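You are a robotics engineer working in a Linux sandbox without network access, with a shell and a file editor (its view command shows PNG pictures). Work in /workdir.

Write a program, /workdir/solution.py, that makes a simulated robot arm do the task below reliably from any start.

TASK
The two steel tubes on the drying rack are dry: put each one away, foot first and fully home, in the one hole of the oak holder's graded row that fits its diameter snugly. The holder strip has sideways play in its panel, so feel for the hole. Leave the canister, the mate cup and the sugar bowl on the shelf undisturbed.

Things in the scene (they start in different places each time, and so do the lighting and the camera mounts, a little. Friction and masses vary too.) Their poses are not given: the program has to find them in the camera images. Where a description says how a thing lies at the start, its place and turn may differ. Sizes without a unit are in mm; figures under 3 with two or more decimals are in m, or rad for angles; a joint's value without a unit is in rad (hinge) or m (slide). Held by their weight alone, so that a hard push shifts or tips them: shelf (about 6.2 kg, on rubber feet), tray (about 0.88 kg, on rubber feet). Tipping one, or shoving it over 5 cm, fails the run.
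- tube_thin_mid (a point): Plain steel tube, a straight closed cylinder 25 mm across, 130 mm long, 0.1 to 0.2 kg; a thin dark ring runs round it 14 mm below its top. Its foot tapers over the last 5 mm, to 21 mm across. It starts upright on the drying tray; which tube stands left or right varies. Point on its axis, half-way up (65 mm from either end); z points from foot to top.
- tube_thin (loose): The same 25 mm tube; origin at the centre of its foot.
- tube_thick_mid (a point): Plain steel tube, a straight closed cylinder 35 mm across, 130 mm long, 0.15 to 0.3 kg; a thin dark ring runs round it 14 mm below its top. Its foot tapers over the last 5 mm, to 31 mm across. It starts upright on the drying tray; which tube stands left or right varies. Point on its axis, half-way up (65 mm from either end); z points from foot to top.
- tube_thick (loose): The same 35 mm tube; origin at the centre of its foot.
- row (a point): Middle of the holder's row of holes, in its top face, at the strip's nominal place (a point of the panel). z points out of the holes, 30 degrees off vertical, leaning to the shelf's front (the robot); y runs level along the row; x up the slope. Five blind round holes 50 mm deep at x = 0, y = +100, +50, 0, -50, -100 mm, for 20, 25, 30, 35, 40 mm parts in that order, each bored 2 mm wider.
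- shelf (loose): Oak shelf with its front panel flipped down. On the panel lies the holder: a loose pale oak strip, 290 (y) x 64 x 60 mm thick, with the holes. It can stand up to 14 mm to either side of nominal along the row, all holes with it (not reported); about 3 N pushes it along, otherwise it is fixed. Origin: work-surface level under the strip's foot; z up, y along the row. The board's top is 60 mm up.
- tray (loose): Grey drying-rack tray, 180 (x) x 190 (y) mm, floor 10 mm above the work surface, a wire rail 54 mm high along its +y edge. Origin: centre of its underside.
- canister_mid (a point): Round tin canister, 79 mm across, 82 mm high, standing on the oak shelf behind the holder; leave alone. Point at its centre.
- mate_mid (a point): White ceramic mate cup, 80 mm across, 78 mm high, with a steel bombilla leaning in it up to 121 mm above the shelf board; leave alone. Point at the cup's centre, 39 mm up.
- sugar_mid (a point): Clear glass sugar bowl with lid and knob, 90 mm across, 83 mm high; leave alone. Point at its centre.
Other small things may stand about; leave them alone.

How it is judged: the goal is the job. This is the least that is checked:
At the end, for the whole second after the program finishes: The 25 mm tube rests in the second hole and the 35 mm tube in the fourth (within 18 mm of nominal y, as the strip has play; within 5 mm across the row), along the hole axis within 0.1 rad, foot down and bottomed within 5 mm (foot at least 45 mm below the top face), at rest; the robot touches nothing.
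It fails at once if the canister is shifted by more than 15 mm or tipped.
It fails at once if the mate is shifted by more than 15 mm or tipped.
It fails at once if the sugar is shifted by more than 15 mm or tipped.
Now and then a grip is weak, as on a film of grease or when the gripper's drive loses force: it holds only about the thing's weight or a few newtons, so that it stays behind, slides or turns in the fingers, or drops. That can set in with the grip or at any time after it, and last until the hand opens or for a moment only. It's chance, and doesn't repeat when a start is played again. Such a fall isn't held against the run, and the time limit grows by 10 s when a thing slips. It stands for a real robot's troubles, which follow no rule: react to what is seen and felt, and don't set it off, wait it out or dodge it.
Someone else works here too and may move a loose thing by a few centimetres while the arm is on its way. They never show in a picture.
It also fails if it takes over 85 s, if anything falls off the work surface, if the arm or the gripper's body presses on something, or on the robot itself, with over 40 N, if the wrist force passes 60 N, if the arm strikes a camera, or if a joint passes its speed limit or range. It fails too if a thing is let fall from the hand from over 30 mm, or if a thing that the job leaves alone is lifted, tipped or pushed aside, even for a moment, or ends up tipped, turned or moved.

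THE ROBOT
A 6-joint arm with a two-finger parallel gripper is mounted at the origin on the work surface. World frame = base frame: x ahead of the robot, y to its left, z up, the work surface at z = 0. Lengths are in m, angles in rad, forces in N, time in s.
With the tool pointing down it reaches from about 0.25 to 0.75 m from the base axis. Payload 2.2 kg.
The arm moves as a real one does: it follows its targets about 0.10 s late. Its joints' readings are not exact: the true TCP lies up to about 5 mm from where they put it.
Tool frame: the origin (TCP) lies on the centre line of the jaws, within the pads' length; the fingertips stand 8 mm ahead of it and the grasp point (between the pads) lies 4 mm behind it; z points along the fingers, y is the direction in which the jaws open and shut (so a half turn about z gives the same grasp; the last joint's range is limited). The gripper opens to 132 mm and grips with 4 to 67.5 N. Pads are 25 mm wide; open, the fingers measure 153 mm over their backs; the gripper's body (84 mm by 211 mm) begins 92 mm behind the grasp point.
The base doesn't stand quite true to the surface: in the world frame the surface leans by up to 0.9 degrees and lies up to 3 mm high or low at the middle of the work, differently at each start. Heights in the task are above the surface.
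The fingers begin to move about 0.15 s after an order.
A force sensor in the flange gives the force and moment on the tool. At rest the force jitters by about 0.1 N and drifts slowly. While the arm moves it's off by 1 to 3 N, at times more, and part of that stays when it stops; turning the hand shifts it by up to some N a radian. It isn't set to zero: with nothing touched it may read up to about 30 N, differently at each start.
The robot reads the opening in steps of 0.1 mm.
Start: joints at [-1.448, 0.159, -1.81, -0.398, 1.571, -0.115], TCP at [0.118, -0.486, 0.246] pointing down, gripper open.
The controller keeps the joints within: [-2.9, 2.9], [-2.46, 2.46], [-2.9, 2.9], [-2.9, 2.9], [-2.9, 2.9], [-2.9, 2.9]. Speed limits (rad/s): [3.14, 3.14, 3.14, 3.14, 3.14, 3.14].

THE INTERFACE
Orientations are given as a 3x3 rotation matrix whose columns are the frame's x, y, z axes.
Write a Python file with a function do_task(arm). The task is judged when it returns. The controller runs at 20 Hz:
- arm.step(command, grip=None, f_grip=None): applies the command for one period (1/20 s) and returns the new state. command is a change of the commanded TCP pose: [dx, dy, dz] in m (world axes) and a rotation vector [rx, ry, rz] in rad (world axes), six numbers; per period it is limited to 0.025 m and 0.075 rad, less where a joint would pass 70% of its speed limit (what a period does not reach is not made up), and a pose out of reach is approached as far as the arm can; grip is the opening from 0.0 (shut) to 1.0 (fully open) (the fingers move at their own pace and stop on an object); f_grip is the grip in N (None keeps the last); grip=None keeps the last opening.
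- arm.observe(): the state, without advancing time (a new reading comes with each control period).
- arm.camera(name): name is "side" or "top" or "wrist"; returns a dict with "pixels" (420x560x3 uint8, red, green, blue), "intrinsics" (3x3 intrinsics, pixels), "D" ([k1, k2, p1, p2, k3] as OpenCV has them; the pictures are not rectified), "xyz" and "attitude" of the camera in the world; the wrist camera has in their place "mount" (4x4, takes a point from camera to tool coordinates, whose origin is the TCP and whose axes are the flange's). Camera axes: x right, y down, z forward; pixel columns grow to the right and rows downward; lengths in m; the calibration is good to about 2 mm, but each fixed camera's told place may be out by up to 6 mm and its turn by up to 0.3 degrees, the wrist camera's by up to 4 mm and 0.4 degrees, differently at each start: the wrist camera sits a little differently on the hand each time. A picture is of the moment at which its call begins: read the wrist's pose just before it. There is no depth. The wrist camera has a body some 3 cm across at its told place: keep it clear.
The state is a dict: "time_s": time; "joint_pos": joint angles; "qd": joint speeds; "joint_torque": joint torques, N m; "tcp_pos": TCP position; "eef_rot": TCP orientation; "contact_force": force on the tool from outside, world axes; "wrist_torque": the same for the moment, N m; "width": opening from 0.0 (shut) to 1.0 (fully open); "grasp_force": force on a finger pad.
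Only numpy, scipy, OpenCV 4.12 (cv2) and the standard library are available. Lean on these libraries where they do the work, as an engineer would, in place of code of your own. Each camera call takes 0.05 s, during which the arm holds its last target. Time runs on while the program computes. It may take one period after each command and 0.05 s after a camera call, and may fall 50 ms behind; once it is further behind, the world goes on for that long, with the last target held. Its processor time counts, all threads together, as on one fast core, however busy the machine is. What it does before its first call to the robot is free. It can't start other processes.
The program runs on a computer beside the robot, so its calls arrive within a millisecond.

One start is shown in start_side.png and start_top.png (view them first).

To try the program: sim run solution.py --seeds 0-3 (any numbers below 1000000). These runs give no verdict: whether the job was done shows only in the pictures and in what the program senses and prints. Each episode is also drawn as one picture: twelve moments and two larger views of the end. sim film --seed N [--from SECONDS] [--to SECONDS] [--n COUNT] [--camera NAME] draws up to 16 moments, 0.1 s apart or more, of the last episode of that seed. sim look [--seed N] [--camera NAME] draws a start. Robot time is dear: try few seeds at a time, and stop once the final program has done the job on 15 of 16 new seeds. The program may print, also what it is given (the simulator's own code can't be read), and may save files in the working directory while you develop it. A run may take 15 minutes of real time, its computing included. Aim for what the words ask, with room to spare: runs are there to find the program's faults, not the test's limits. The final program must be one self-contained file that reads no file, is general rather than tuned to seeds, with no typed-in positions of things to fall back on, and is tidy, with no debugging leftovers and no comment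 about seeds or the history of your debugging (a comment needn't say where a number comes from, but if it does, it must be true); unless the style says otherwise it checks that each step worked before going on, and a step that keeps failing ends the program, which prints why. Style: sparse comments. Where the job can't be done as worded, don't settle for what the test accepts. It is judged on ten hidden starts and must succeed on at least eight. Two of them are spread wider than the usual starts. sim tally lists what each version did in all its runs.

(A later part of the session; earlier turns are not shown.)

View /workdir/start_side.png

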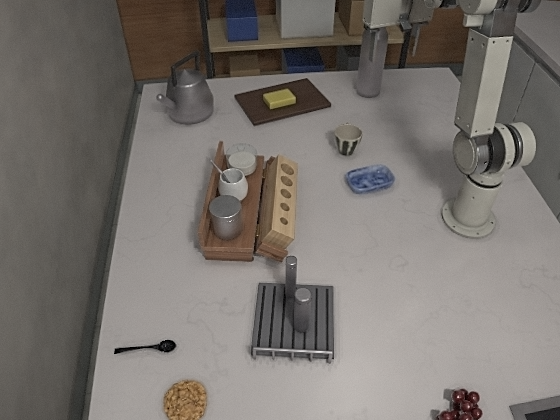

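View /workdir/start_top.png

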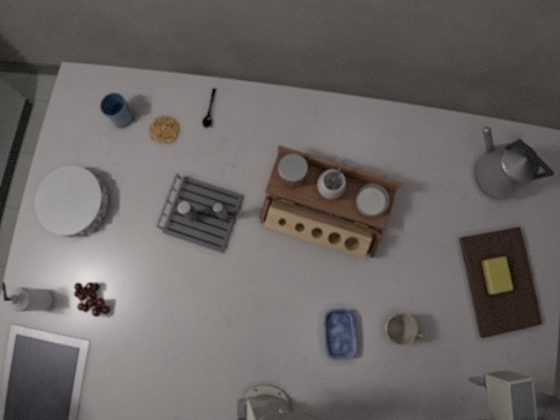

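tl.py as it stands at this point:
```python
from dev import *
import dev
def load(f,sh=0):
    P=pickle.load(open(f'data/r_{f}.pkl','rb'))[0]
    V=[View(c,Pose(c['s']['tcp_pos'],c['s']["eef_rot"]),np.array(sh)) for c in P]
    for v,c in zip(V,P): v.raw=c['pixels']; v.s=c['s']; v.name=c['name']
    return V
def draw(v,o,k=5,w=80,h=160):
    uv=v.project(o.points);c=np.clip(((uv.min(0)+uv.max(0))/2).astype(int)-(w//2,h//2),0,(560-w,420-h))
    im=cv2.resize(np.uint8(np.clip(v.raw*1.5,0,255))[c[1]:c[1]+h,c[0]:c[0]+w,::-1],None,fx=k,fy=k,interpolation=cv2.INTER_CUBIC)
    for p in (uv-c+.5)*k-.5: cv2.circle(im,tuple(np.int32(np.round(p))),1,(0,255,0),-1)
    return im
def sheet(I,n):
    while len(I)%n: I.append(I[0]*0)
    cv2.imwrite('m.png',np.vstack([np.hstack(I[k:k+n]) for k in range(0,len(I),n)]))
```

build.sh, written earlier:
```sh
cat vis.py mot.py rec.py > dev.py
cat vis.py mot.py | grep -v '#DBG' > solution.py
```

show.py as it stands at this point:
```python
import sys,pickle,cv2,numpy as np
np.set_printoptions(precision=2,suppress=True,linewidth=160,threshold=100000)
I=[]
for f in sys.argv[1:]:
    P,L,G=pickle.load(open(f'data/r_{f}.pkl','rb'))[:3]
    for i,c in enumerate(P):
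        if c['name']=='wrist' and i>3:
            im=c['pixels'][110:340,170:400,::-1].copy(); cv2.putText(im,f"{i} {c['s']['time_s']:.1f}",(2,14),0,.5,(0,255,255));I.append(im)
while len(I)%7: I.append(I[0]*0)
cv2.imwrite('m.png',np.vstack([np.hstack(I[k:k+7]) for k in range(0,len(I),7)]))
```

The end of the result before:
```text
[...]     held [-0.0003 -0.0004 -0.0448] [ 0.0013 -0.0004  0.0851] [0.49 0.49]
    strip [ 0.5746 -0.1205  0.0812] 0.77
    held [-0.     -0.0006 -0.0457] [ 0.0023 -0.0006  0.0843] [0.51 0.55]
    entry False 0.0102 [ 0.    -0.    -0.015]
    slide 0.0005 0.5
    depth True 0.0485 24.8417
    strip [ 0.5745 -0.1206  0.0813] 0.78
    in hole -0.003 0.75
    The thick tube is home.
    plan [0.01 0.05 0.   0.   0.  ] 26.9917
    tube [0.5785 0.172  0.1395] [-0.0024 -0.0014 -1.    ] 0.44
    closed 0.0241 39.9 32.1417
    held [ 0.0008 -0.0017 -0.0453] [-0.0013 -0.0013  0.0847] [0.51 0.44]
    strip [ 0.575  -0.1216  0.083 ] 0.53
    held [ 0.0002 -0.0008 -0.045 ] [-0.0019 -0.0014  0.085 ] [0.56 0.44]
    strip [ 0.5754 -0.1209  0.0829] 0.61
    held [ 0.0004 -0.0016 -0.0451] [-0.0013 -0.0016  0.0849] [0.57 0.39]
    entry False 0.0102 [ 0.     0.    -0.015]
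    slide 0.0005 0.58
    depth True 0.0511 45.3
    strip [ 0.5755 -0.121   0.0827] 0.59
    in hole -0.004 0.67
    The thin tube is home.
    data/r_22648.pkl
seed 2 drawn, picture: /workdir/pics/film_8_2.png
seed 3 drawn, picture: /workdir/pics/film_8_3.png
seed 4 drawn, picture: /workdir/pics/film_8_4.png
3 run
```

```bash
cd /workdir; python3 show.py 83147 33192 22648
```

View /workdir/m.png

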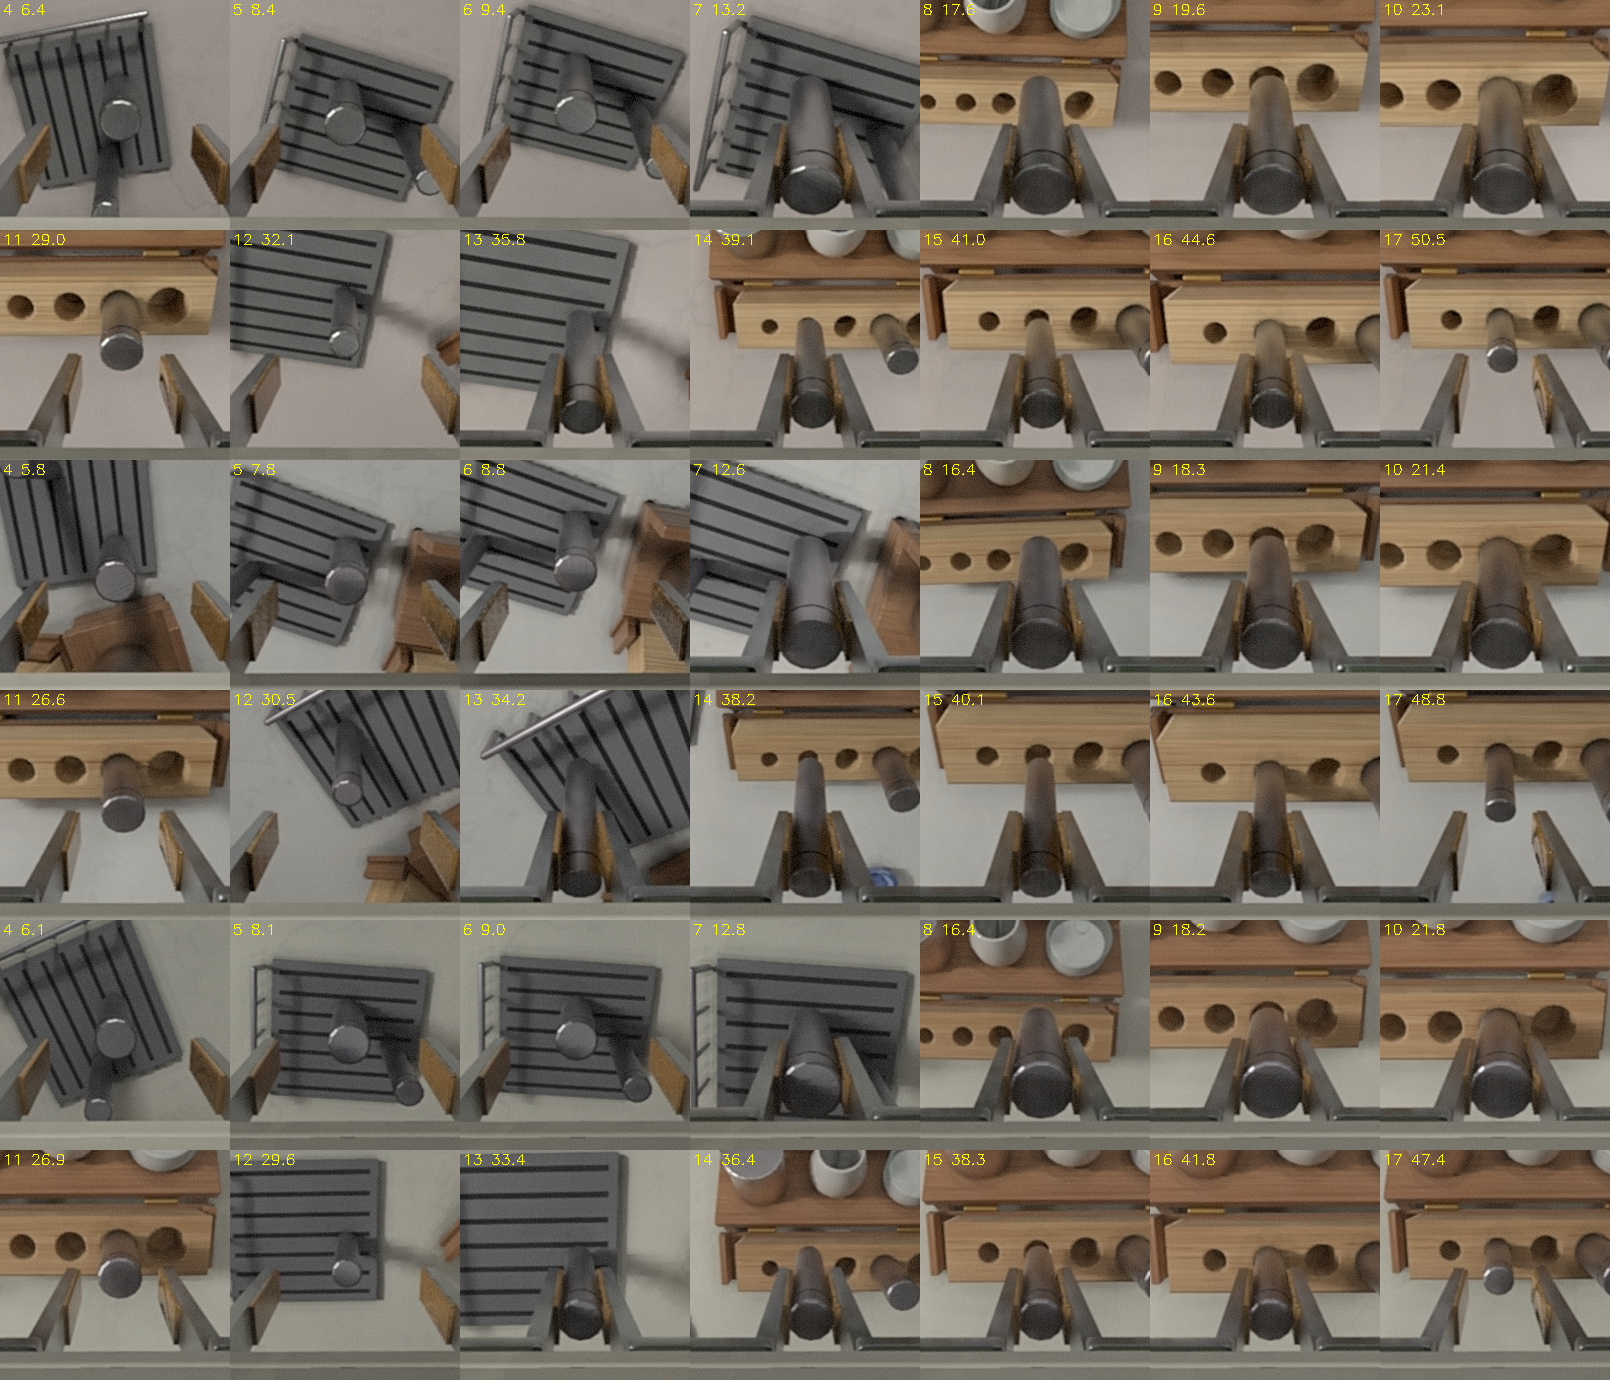

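```bash
cd /workdir; cat > t3.py <<'E'
from tl import *
for f in ('83147','33192','22648'):
  V=load(f)
  for i,r in ((6,.0175),(12,.0125)):
    v=V[i];c=v.hand.p*(1,1,0)+.139*EZ
    t=find_standing(v,Tube(c,-EZ,r),.06);o=[tube_support(v,t)]
    o.append(tube_support(v,find_standing(v,Tube(c,-EZ,.03-r),.03)))
    for d in ((0,0,0),(.08,0,0),(0,.12,0),(.05,-.12,0)): o.append(tube_support(v,find_standing(v,Tube(c+d,-EZ,r),.06,t)))
    print(np.round(o,2),standing_scores(v,t.mid[None],r))
E
python3 t3.py
cat > rec.py <<'E'

import pickle, time, traceback, os
np.set_printoptions(precision=4,suppress=True,linewidth=160)
_do=do_task
class Rec:
    def __init__(s,a):
        s.a=a; s.L=[]; s.P=[]; s.closes=[]; s.cfg=None
    def observe(s): return s.a.observe()
    def step(s,c,**k):
        if 'f_grip' in k: s.closes.append(len(s.L))
        if s.cfg and s.cfg[0]=='drop' and len(s.closes)==s.cfg[1]:
            n=len(s.L)-s.closes[-1]-s.cfg[2]
            if n==0: k=dict(grip=s.L[-1]['width']+.03); print('TEST DROP',s.L[-1]['tcp_pos'],s.L[-1]['time_s'])
            if n==7: k=dict(grip=0.)
        r=s.a.step(c,**k); s.L.append(r); return r
    def camera(s,n):
        st=s.a.observe(); c=s.a.camera(n); c['s']=st; c['name']=n; s.P.append(c)
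        if len(s.P)==1:
            s.id='%05d'%(abs(c['xyz'].sum())*1e7%1e5); s.cfg=eval(open('cfg.txt').read()).get(s.id)
            if s.cfg and s.cfg[0]=='exec': exec(s.cfg[1],globals())
        return c
def do_task(arm):
    r=Rec(arm)
    try: _do(r)
    except Exception: print(traceback.format_exc())
    finally:
        f=f'data/r_{r.id}.pkl'; print(f)
        pickle.dump((r.P,r.L,Robot.log),open(f,'wb'))
E
echo "{'83147':('drop',1,75),'22648':('drop',2,45)}" > cfg.txt; sh build.sh; sim run dev.py --seeds 2,4
```

```text
[0.51 0.22 0.28 0.04 0.04 0.34] [0.5611]
[0.32 0.24 0.09 0.1  0.22 0.17] [0.4891]
[0.6  0.22 0.17 0.17 0.33 0.13] [0.6756]
[0.5  0.16 0.3  0.34 0.14 0.21] [0.4257]
[0.49 0.31 0.25 0.17 0.09 0.29] [0.6295]
[0.42 0.27 0.13 0.13 0.41 0.24] [0.4685]
seed 2: ran (61.22 s, 2.27 s of it while the program computed)
  peaks (forces smoothed over 0.04 s; joint_speed as a share of its limit): {'wrist_N': 46.17, 'joint_speed': 0.51}
  printed:
    tray 0.7146371603012085
    standing [0.588 0.314 0.075] 0.88 2nd 0.69
    standing [0.576 0.226 0.075] 0.81 2nd 0.68
    tube [0.5902 0.314  0.1382] [ 0.0012  0.0016 -1.    ] 0.43
    tube [0.5854 0.3133 0.1385] [ 0.0016  0.0004 -1.    ] 0.53
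    shift [ 0.0036 -0.003   0.    ]
    plan [0.25 0.05 0.17 0.   0.  ] 8.5
    tube [0.5867 0.3175 0.1377] [ 0.0025 -0.0002 -1.    ] 0.55
    closed 0.0341 40.0 12.0
    held [-0.0085 -0.0004 -0.0462] [ 0.0153 -0.0002  0.0816] [0.59 0.59]
    TEST DROP [0.5562 0.2057 0.2613] 15.4
    Trouble with the thick tube at 16.0 s: it slipped out of the fingers.
    tray 0.7410113215446472
    guess 9 [0.094 0.288 0.005] 1.7760487
      ends [0.15, 0.17]
    tube [0.0858 0.3832 0.0231] [-0.4772 -0.8788 -0.0053] 0.17
    guess 9 [0.074 0.252 0.005] 0.9559108
      ends [0.13, 0.14]
    tube [0.0654 0.3442 0.0244] [-0.4947 -0.8687 -0.0253] 0.14
    guess 14 [0.578 0.316 0.005] 0.92781913
      ends [0.29, 0.27]
    tube [0.6349 0.2633 0.0247] [-0.3081  0.9508 -0.0315] 0.29
    tube [0.639  0.2626 0.1376] [-0.0007 -0.0001 -1.    ] 0.3
    Trouble with the thick tube at 29.0 s: it cannot be found.
    tray 0.74277263879776
    guess 14 [0.578 0.316 0.005] 0.95772874
      ends [0.35, 0.38]
    tube [0.5615 0.3807 0.0313] [ 0.1997 -0.9797  0.0176] 0.38
    plan [ 3.9   0.05  1.05  0.   -1.05] 36.1667
      ends [0.33, 0.35]
    tube [0.6284 0.2656 0.0306] [-0.1879  0.9819 -0.0234] 0.35
      ends [0.25, 0.22]
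    stereo [0.6281 0.2653 0.0327] [-0.1899  0.9817 -0.0142] 0.36
    plan [5.68 0.02 0.79 0.26 0.  ] 39.7667
      ends [0.39, 0.44]
    tube [0.6147 0.3703 0.037 ] [ 0.185  -0.9823 -0.0279] 0.44
      ends [0.32, 0.35]
    stereo [0.6384 0.2425 0.0312] [-0.1858  0.9814  0.0492] 0.4
    plan [4.79 0.05 0.79 0.26 0.  ] 45.8667
      ends [0.4, 0.38]
    tube [0.6398 0.2455 0.0391] [-0.202   0.9766 -0.0734] 0.4
      ends [0.29, 0.3]
    stereo [0.6134 0.3716 0.0303] [ 0.1917 -0.9814  0.003 ] 0.42
    Trouble with the thick tube at 46.9 s: it does not keep still.
    plan [ 3.64  0.05  1.05  0.26 -1.05] 47.475
      ends [0.32, 0.46]
    tube [0.6376 0.2167 0.0271] [-0.1909  0.9816  0.0063] 0.46
      ends [0.28, 0.24]
    stereo [0.638  0.2155 0.0256] [-0.1907  0.9816  0.0081] 0.46
    plan [4.84 0.05 0.79 0.26 0.  ] 53.775
    Trouble with the thick tube at 59.5 s: the hand met an obstacle.
    Stopped: the thick tube was not put away in 4 attempts (the hand met an obstacle)
    data/r_83147.pkl
seed 4: ran (54.45 s, 1.6 s of it while the program computed)
  peaks (forces smoothed over 0.04 s; joint_speed as a share of its limit): {'wrist_N': 16.73, 'joint_speed': 0.48}
  printed:
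    tray 0.7483299970626831
    standing [0.604 0.234 0.075] 1.01 2nd 0.66
    standing [0.582 0.17  0.075] 1.05 2nd 0.56
    tube [0.6049 0.2363 0.1394] [ 0.0018  0.0018 -1.    ] 0.5
    tube [0.603  0.2331 0.1394] [-0.0009 -0.001  -1.    ] 0.49
    shift [-0.0004 -0.0035  0.    ]
    plan [0.04 0.05 0.   0.   0.  ] 8.2167
    tube [0.601  0.2365 0.1391] [-0.0011 -0.0005 -1.    ] 0.47
    closed 0.0341 39.9 11.5667
    held [ 0.0009 -0.0006 -0.0477] [-0.0007 -0.0011  0.0823] [0.43 0.39]
    strip [ 0.5739 -0.1215  0.0822] 0.67
    held [ 0.0003 -0.0005 -0.0451] [-0.0018 -0.0009  0.0848] [0.57 0.57]
    strip [ 0.5746 -0.1206  0.0811] 0.78
    held [ 0.0004 -0.0007 -0.0456] [-0.0009 -0.001   0.0844] [0.53 0.52]
    entry False 0.0102 [-0.    -0.    -0.015]
    slide 0.001 0.57
    depth True 0.0492 24.9833
    strip [ 0.5746 -0.1206  0.0813] 0.77
    in hole -0.003 0.71
    The thick tube is home.
    plan [0.01 0.05 0.   0.   0.  ] 27.1333
    tube [0.5784 0.1719 0.1394] [-0.0021 -0.001  -1.    ] 0.43
    closed 0.0241 39.9 32.2833
    held [ 0.0006 -0.0017 -0.0451] [-0.0012 -0.0014  0.0849] [0.51 0.41]
    TEST DROP [0.5782 0.1716 0.1671] 34.1833
    Trouble with the thin tube at 34.8 s: it slipped out of the fingers.
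    tray 0.7681213021278381
    guess 15 [0.594 0.216 0.005] 1.0805731
      ends [0.43, 0.53]
    tube [0.5357 0.3108 0.0234] [ 0.2784 -0.9567 -0.0846] 0.53
    plan [4.71 0.05 1.05 0.   1.05] 41.5917
      ends [0.52, 0.48]
    tube [0.5514 0.3226 0.023 ] [ 0.2964 -0.9519 -0.0781] 0.52
      ends [0.36, 0.34]
    stereo [0.5517 0.3225 0.0246] [ 0.2917 -0.9537 -0.0728] 0.52
    plan [5.17 0.05 1.05 0.   1.05] 44.7917
      ends [0.56, 0.47]
    tube [0.5588 0.3193 0.019 ] [ 0.2926 -0.9545 -0.0583] 0.56
      ends [0.5, 0.42]
    stereo [0.5587 0.3189 0.0201] [ 0.2914 -0.9559 -0.0367] 0.55
    closed 0.0005 3.8 51.1
    Trouble with the thin tube at 51.1 s: the fingers did not close on it.
    Trouble with the thin tube at 51.8 s: it cannot be grasped where it is.
    Trouble with the thin tube at 52.5 s: it cannot be grasped where it is.
    Stopped: the thin tube was not put away in 4 attempts (it cannot be grasped where it is)
    data/r_22648.pkl
seed 2 drawn, picture: /workdir/pics/film_10_2.png
seed 4 drawn, picture: /workdir/pics/film_10_4.png
2 run
```

```bash
cd /workdir; cat > show2.py <<'E'
import sys,pickle,cv2,numpy as np
I=[]
for a in sys.argv[1:]:
    f,ids=a.split(':')
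    P=pickle.load(open(f'data/r_{f}.pkl','rb'))[0]
    for i in eval(ids):
        if i>=len(P): continue
        c=P[i];im=(c['pixels'][:330,80:480,::-1] if c['name']=='wrist' else c['pixels'][90:,80+80*(c['name']=='side'):,::-1][:,:400]).copy(); im=cv2.convertScaleAbs(im,alpha=1.3);cv2.putText(im,f"{i} {c['s']['time_s']:.1f}",(2,14),0,.5,(0,0,255));I.append(im)
while len(I)%4: I.append(I[0]*0)
cv2.imwrite('m.png',np.vstack([np.hstack(I[k:k+4]) for k in range(0,len(I),4)]))
E
cp data/r_83147.pkl data/r_d2.pkl; cp data/r_22648.pkl data/r_d4.pkl; python3 show2.py 'd2:8,9,10,12,14,16,17,18,19,20' 'd4:range(14,20)'
```

View /workdir/m.png

View /workdir/pics/film_10_4.png

View /workdir/pics/film_10_2.png

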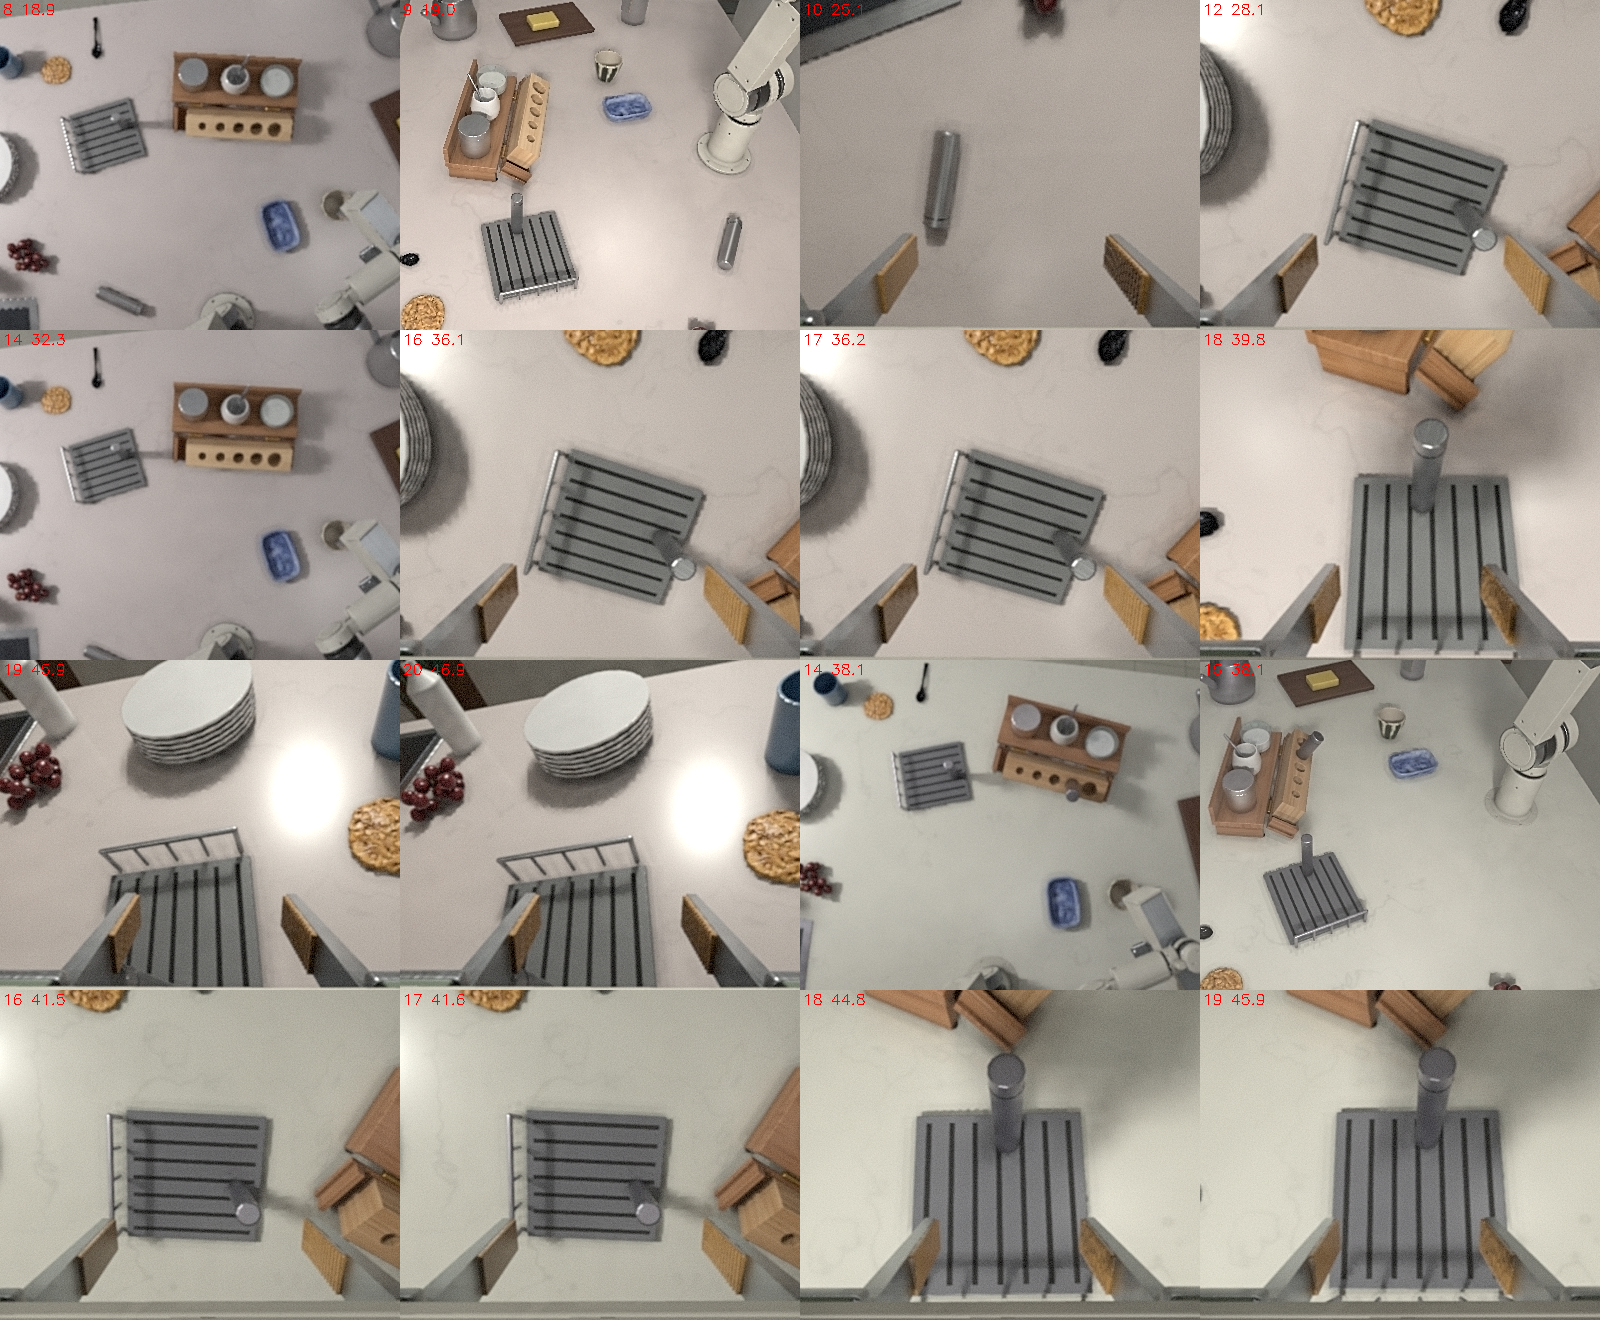

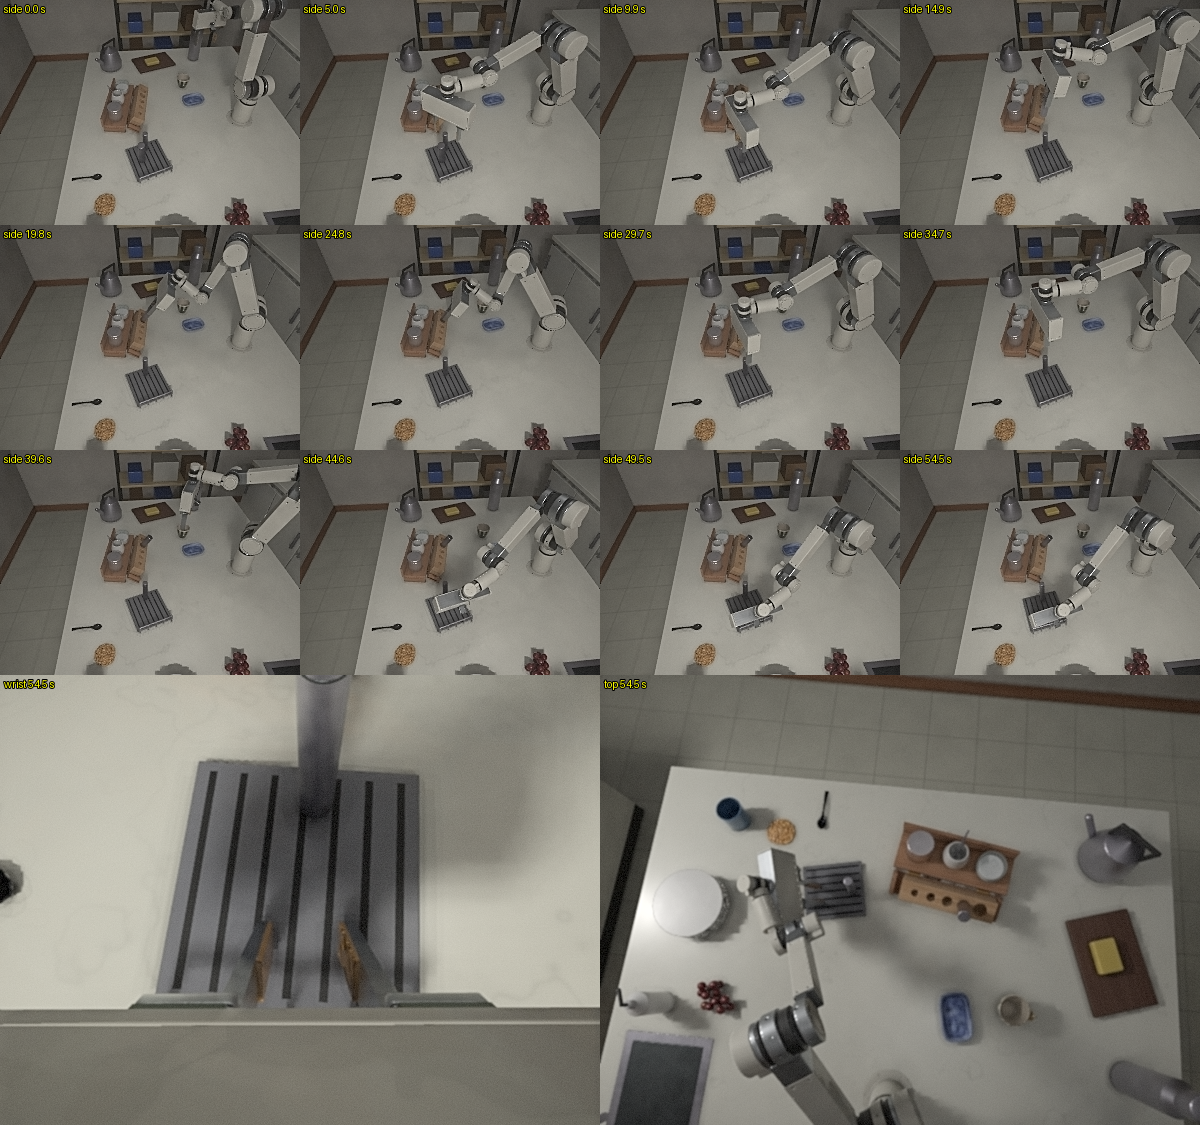

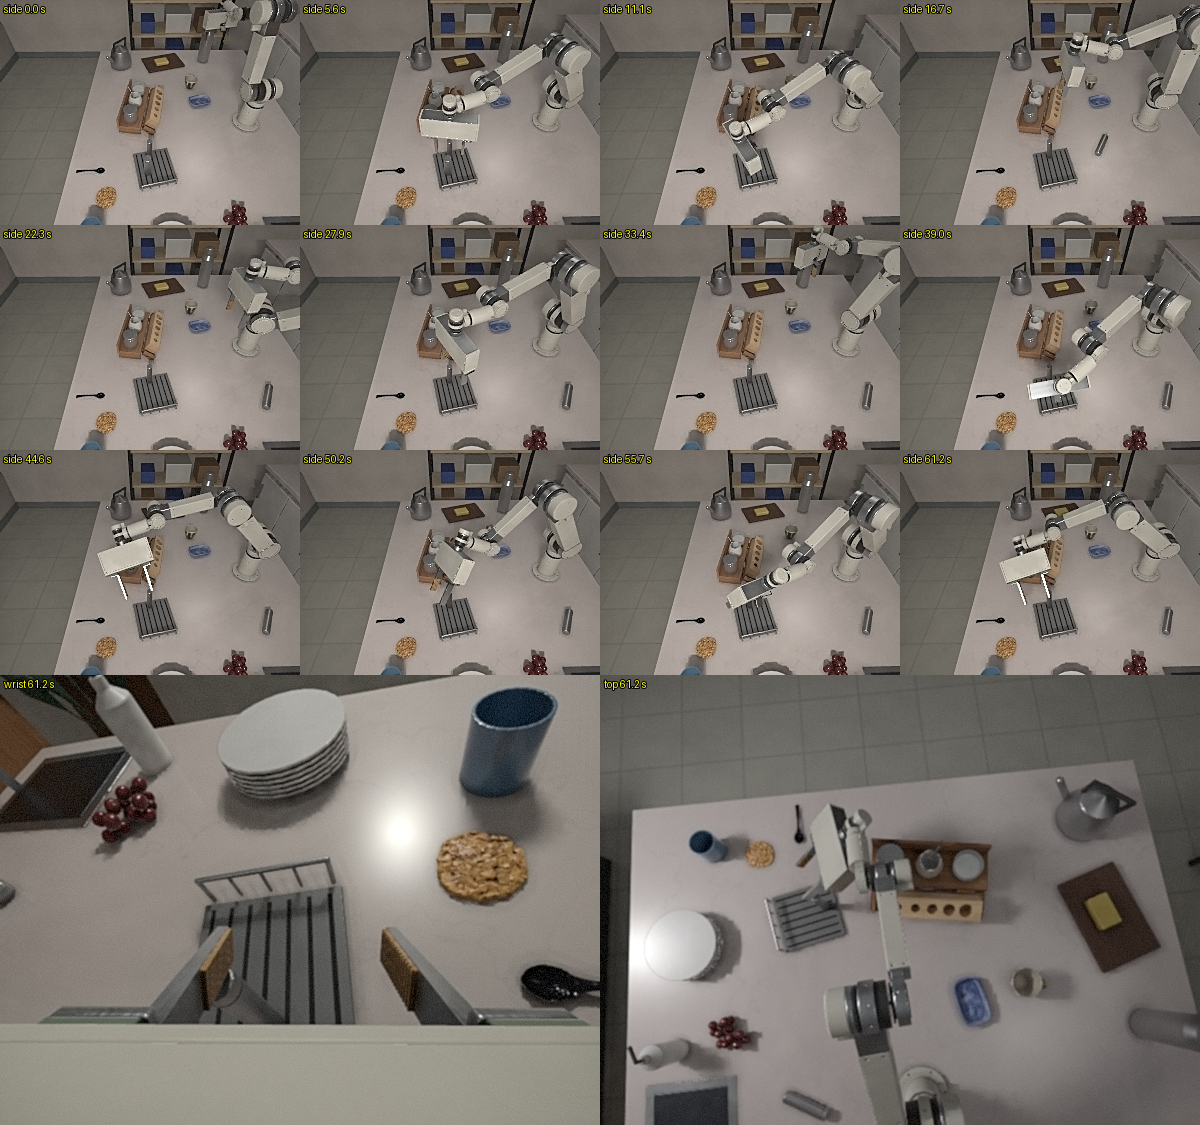

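```bash
cd /workdir; cat > t3.py <<'E'
from tl import *
import builtins
dev.print=lambda *a:None
def parts(v,t):
    o=tube_outline(t,v.pose.p)
    if not o.line_count: return np.round([v.support(o)],2)
    return np.round([v.support(Outline(o.points[a:b],o.tangents[a:b],k)) for a,b,k in ((0,16,16),(16,44,0),(44,76,0),(76,92,0),(0,44,16))],2)
F=[]
for f in ('33192','d4','d2','04683','07300'):
  V=load(f)
  for i,r in ((4,.0175),(5,.0175),(6,.0175),(13 if f[0]=='0' else 12,.0125)):
    v=V[i];c=v.hand.p*(1,1,0)+.139*EZ
    t=find_standing(v,Tube(c,-EZ,r),.06 if (f,i)!=('d2',12) else .12);print('T',f,i,parts(v,t),'wrong size',parts(v,find_standing(v,Tube(c,-EZ,.03-r),.03)))
    for d in ((0,0,0),(.08,0,0)): F.append(parts(v,find_standing(v,Tube(c+d,-EZ,r),.06,t)))
for x in sorted(F,key=lambda x:-x[-1])[:8]: print('F',x)
V=load('d2');t=find_lying(V[10],tube_about(np.array([.02,.34,.02]),turn(1.05*EZ)@EX,.0175));print(t,parts(V[10],t))
for f,ids,r in (('d2',(12,16,18,19),.0175),('d4',(16,18,19),.0125)):
  V=load(f)
  for i in ids: t=find_lying(V[i],tube_about(np.array([.58,.27,.025]),turn(1.8*EZ)@EX,r));print('FL',parts(V[i],t))
E
python3 t3.py
```

```text
T 33192 4 [0.16 0.66 0.46 0.44 0.48] wrong size [0.28 0.43 0.26 0.36 0.38]
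T 33192 5 [0.62 0.69 0.49 0.42 0.67] wrong size [0.15 0.4  0.4  0.35 0.31]
T 33192 6 [0.7  0.7  0.52 0.5  0.7 ] wrong size [0.08 0.33 0.24 0.13 0.24]
T 33192 12 [0.67 0.57 0.48 0.22 0.61] wrong size [ 0.16  0.28  0.33 -0.4   0.24]
T d4 4 [0.12 0.8  0.52 0.32 0.55] wrong size [0.31 0.42 0.34 0.4  0.38]
T d4 5 [0.6  0.51 0.56 0.2  0.54] wrong size [0.11 0.37 0.37 0.21 0.27]
T d4 6 [0.56 0.44 0.54 0.23 0.48] wrong size [0.51 0.36 0.29 0.2  0.41]
T d4 12 [0.34 0.65 0.31 0.27 0.54] wrong size [ 0.14  0.36  0.33 -0.01  0.28]
T d2 4 [0.47 0.63 0.32 0.25 0.57] wrong size [0.09 0.09 0.78 0.22 0.09]
T d2 5 [0.39 0.57 0.59 0.4  0.5 ] wrong size [0.27 0.33 0.26 0.35 0.3 ]
T d2 6 [0.7  0.56 0.5  0.5  0.61] wrong size [0.05 0.44 0.19 0.17 0.3 ]
T d2 12 [0.06 0.64 0.17 0.41 0.43] wrong size [ 0.33  0.17 -0.01 -0.23  0.23]
T 04683 4 [0.51 0.76 0.26 0.27 0.67] wrong size [ 0.02  0.24  0.58 -0.03  0.16]
T 04683 5 [0.46 0.63 0.56 0.46 0.56] wrong size [0.   0.34 0.17 0.06 0.22]
T 04683 6 [0.26 0.65 0.61 0.31 0.51] wrong size [0.42 0.17 0.3  0.28 0.26]
T 04683 13 [0.71 0.82 0.47 0.5  0.78] wrong size [ 0.11  0.41  0.15 -0.22  0.3 ]
T 07300 4 [0.73 0.55 0.48 0.14 0.61] wrong size [ 0.1   0.35  0.44 -0.07  0.26]
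T 07300 5 [0.68 0.43 0.42 0.19 0.52] wrong size [0.31 0.32 0.26 0.23 0.32]
T 07300 6 [0.54 0.59 0.27 0.31 0.57] wrong size [0.   0.36 0.22 0.27 0.23]
T 07300 13 [0.51 0.74 0.54 0.71 0.66] wrong size [0.09 0.3  0.07 0.29 0.22]
F [0.1  0.45 0.05 0.24 0.32]
F [ 0.02  0.46  0.48 -0.22  0.3 ]
F [0.14 0.39 0.26 0.27 0.3 ]
F [0.14 0.39 0.26 0.27 0.3 ]
F [ 0.12  0.38  0.45 -0.04  0.29]
F [ 0.06  0.41  0.41 -0.04  0.28]
F [ 0.06  0.38  0.04 -0.14  0.26]
F [ 0.05  0.38 -0.03 -0.08  0.26]
Tube(top=array([-0.0156,  0.2689,  0.0197]), axis=array([ 0.4713,  0.8817, -0.0216]), radius=0.0175) [0.79 0.31 0.8  0.42 0.49]
FL [ 0.15 -0.06  0.46  0.03  0.02]
FL [ 0.09  0.75  0.44 -0.29  0.51]
FL [0.09 0.15 0.98 0.19 0.13]
FL [0.01 0.5  0.6  0.   0.32]
FL [ 0.12  0.7   0.88 -0.25  0.49]
FL [0.05 0.75 0.89 0.13 0.5 ]
FL [0.01 0.63 0.91 0.09 0.41]
```

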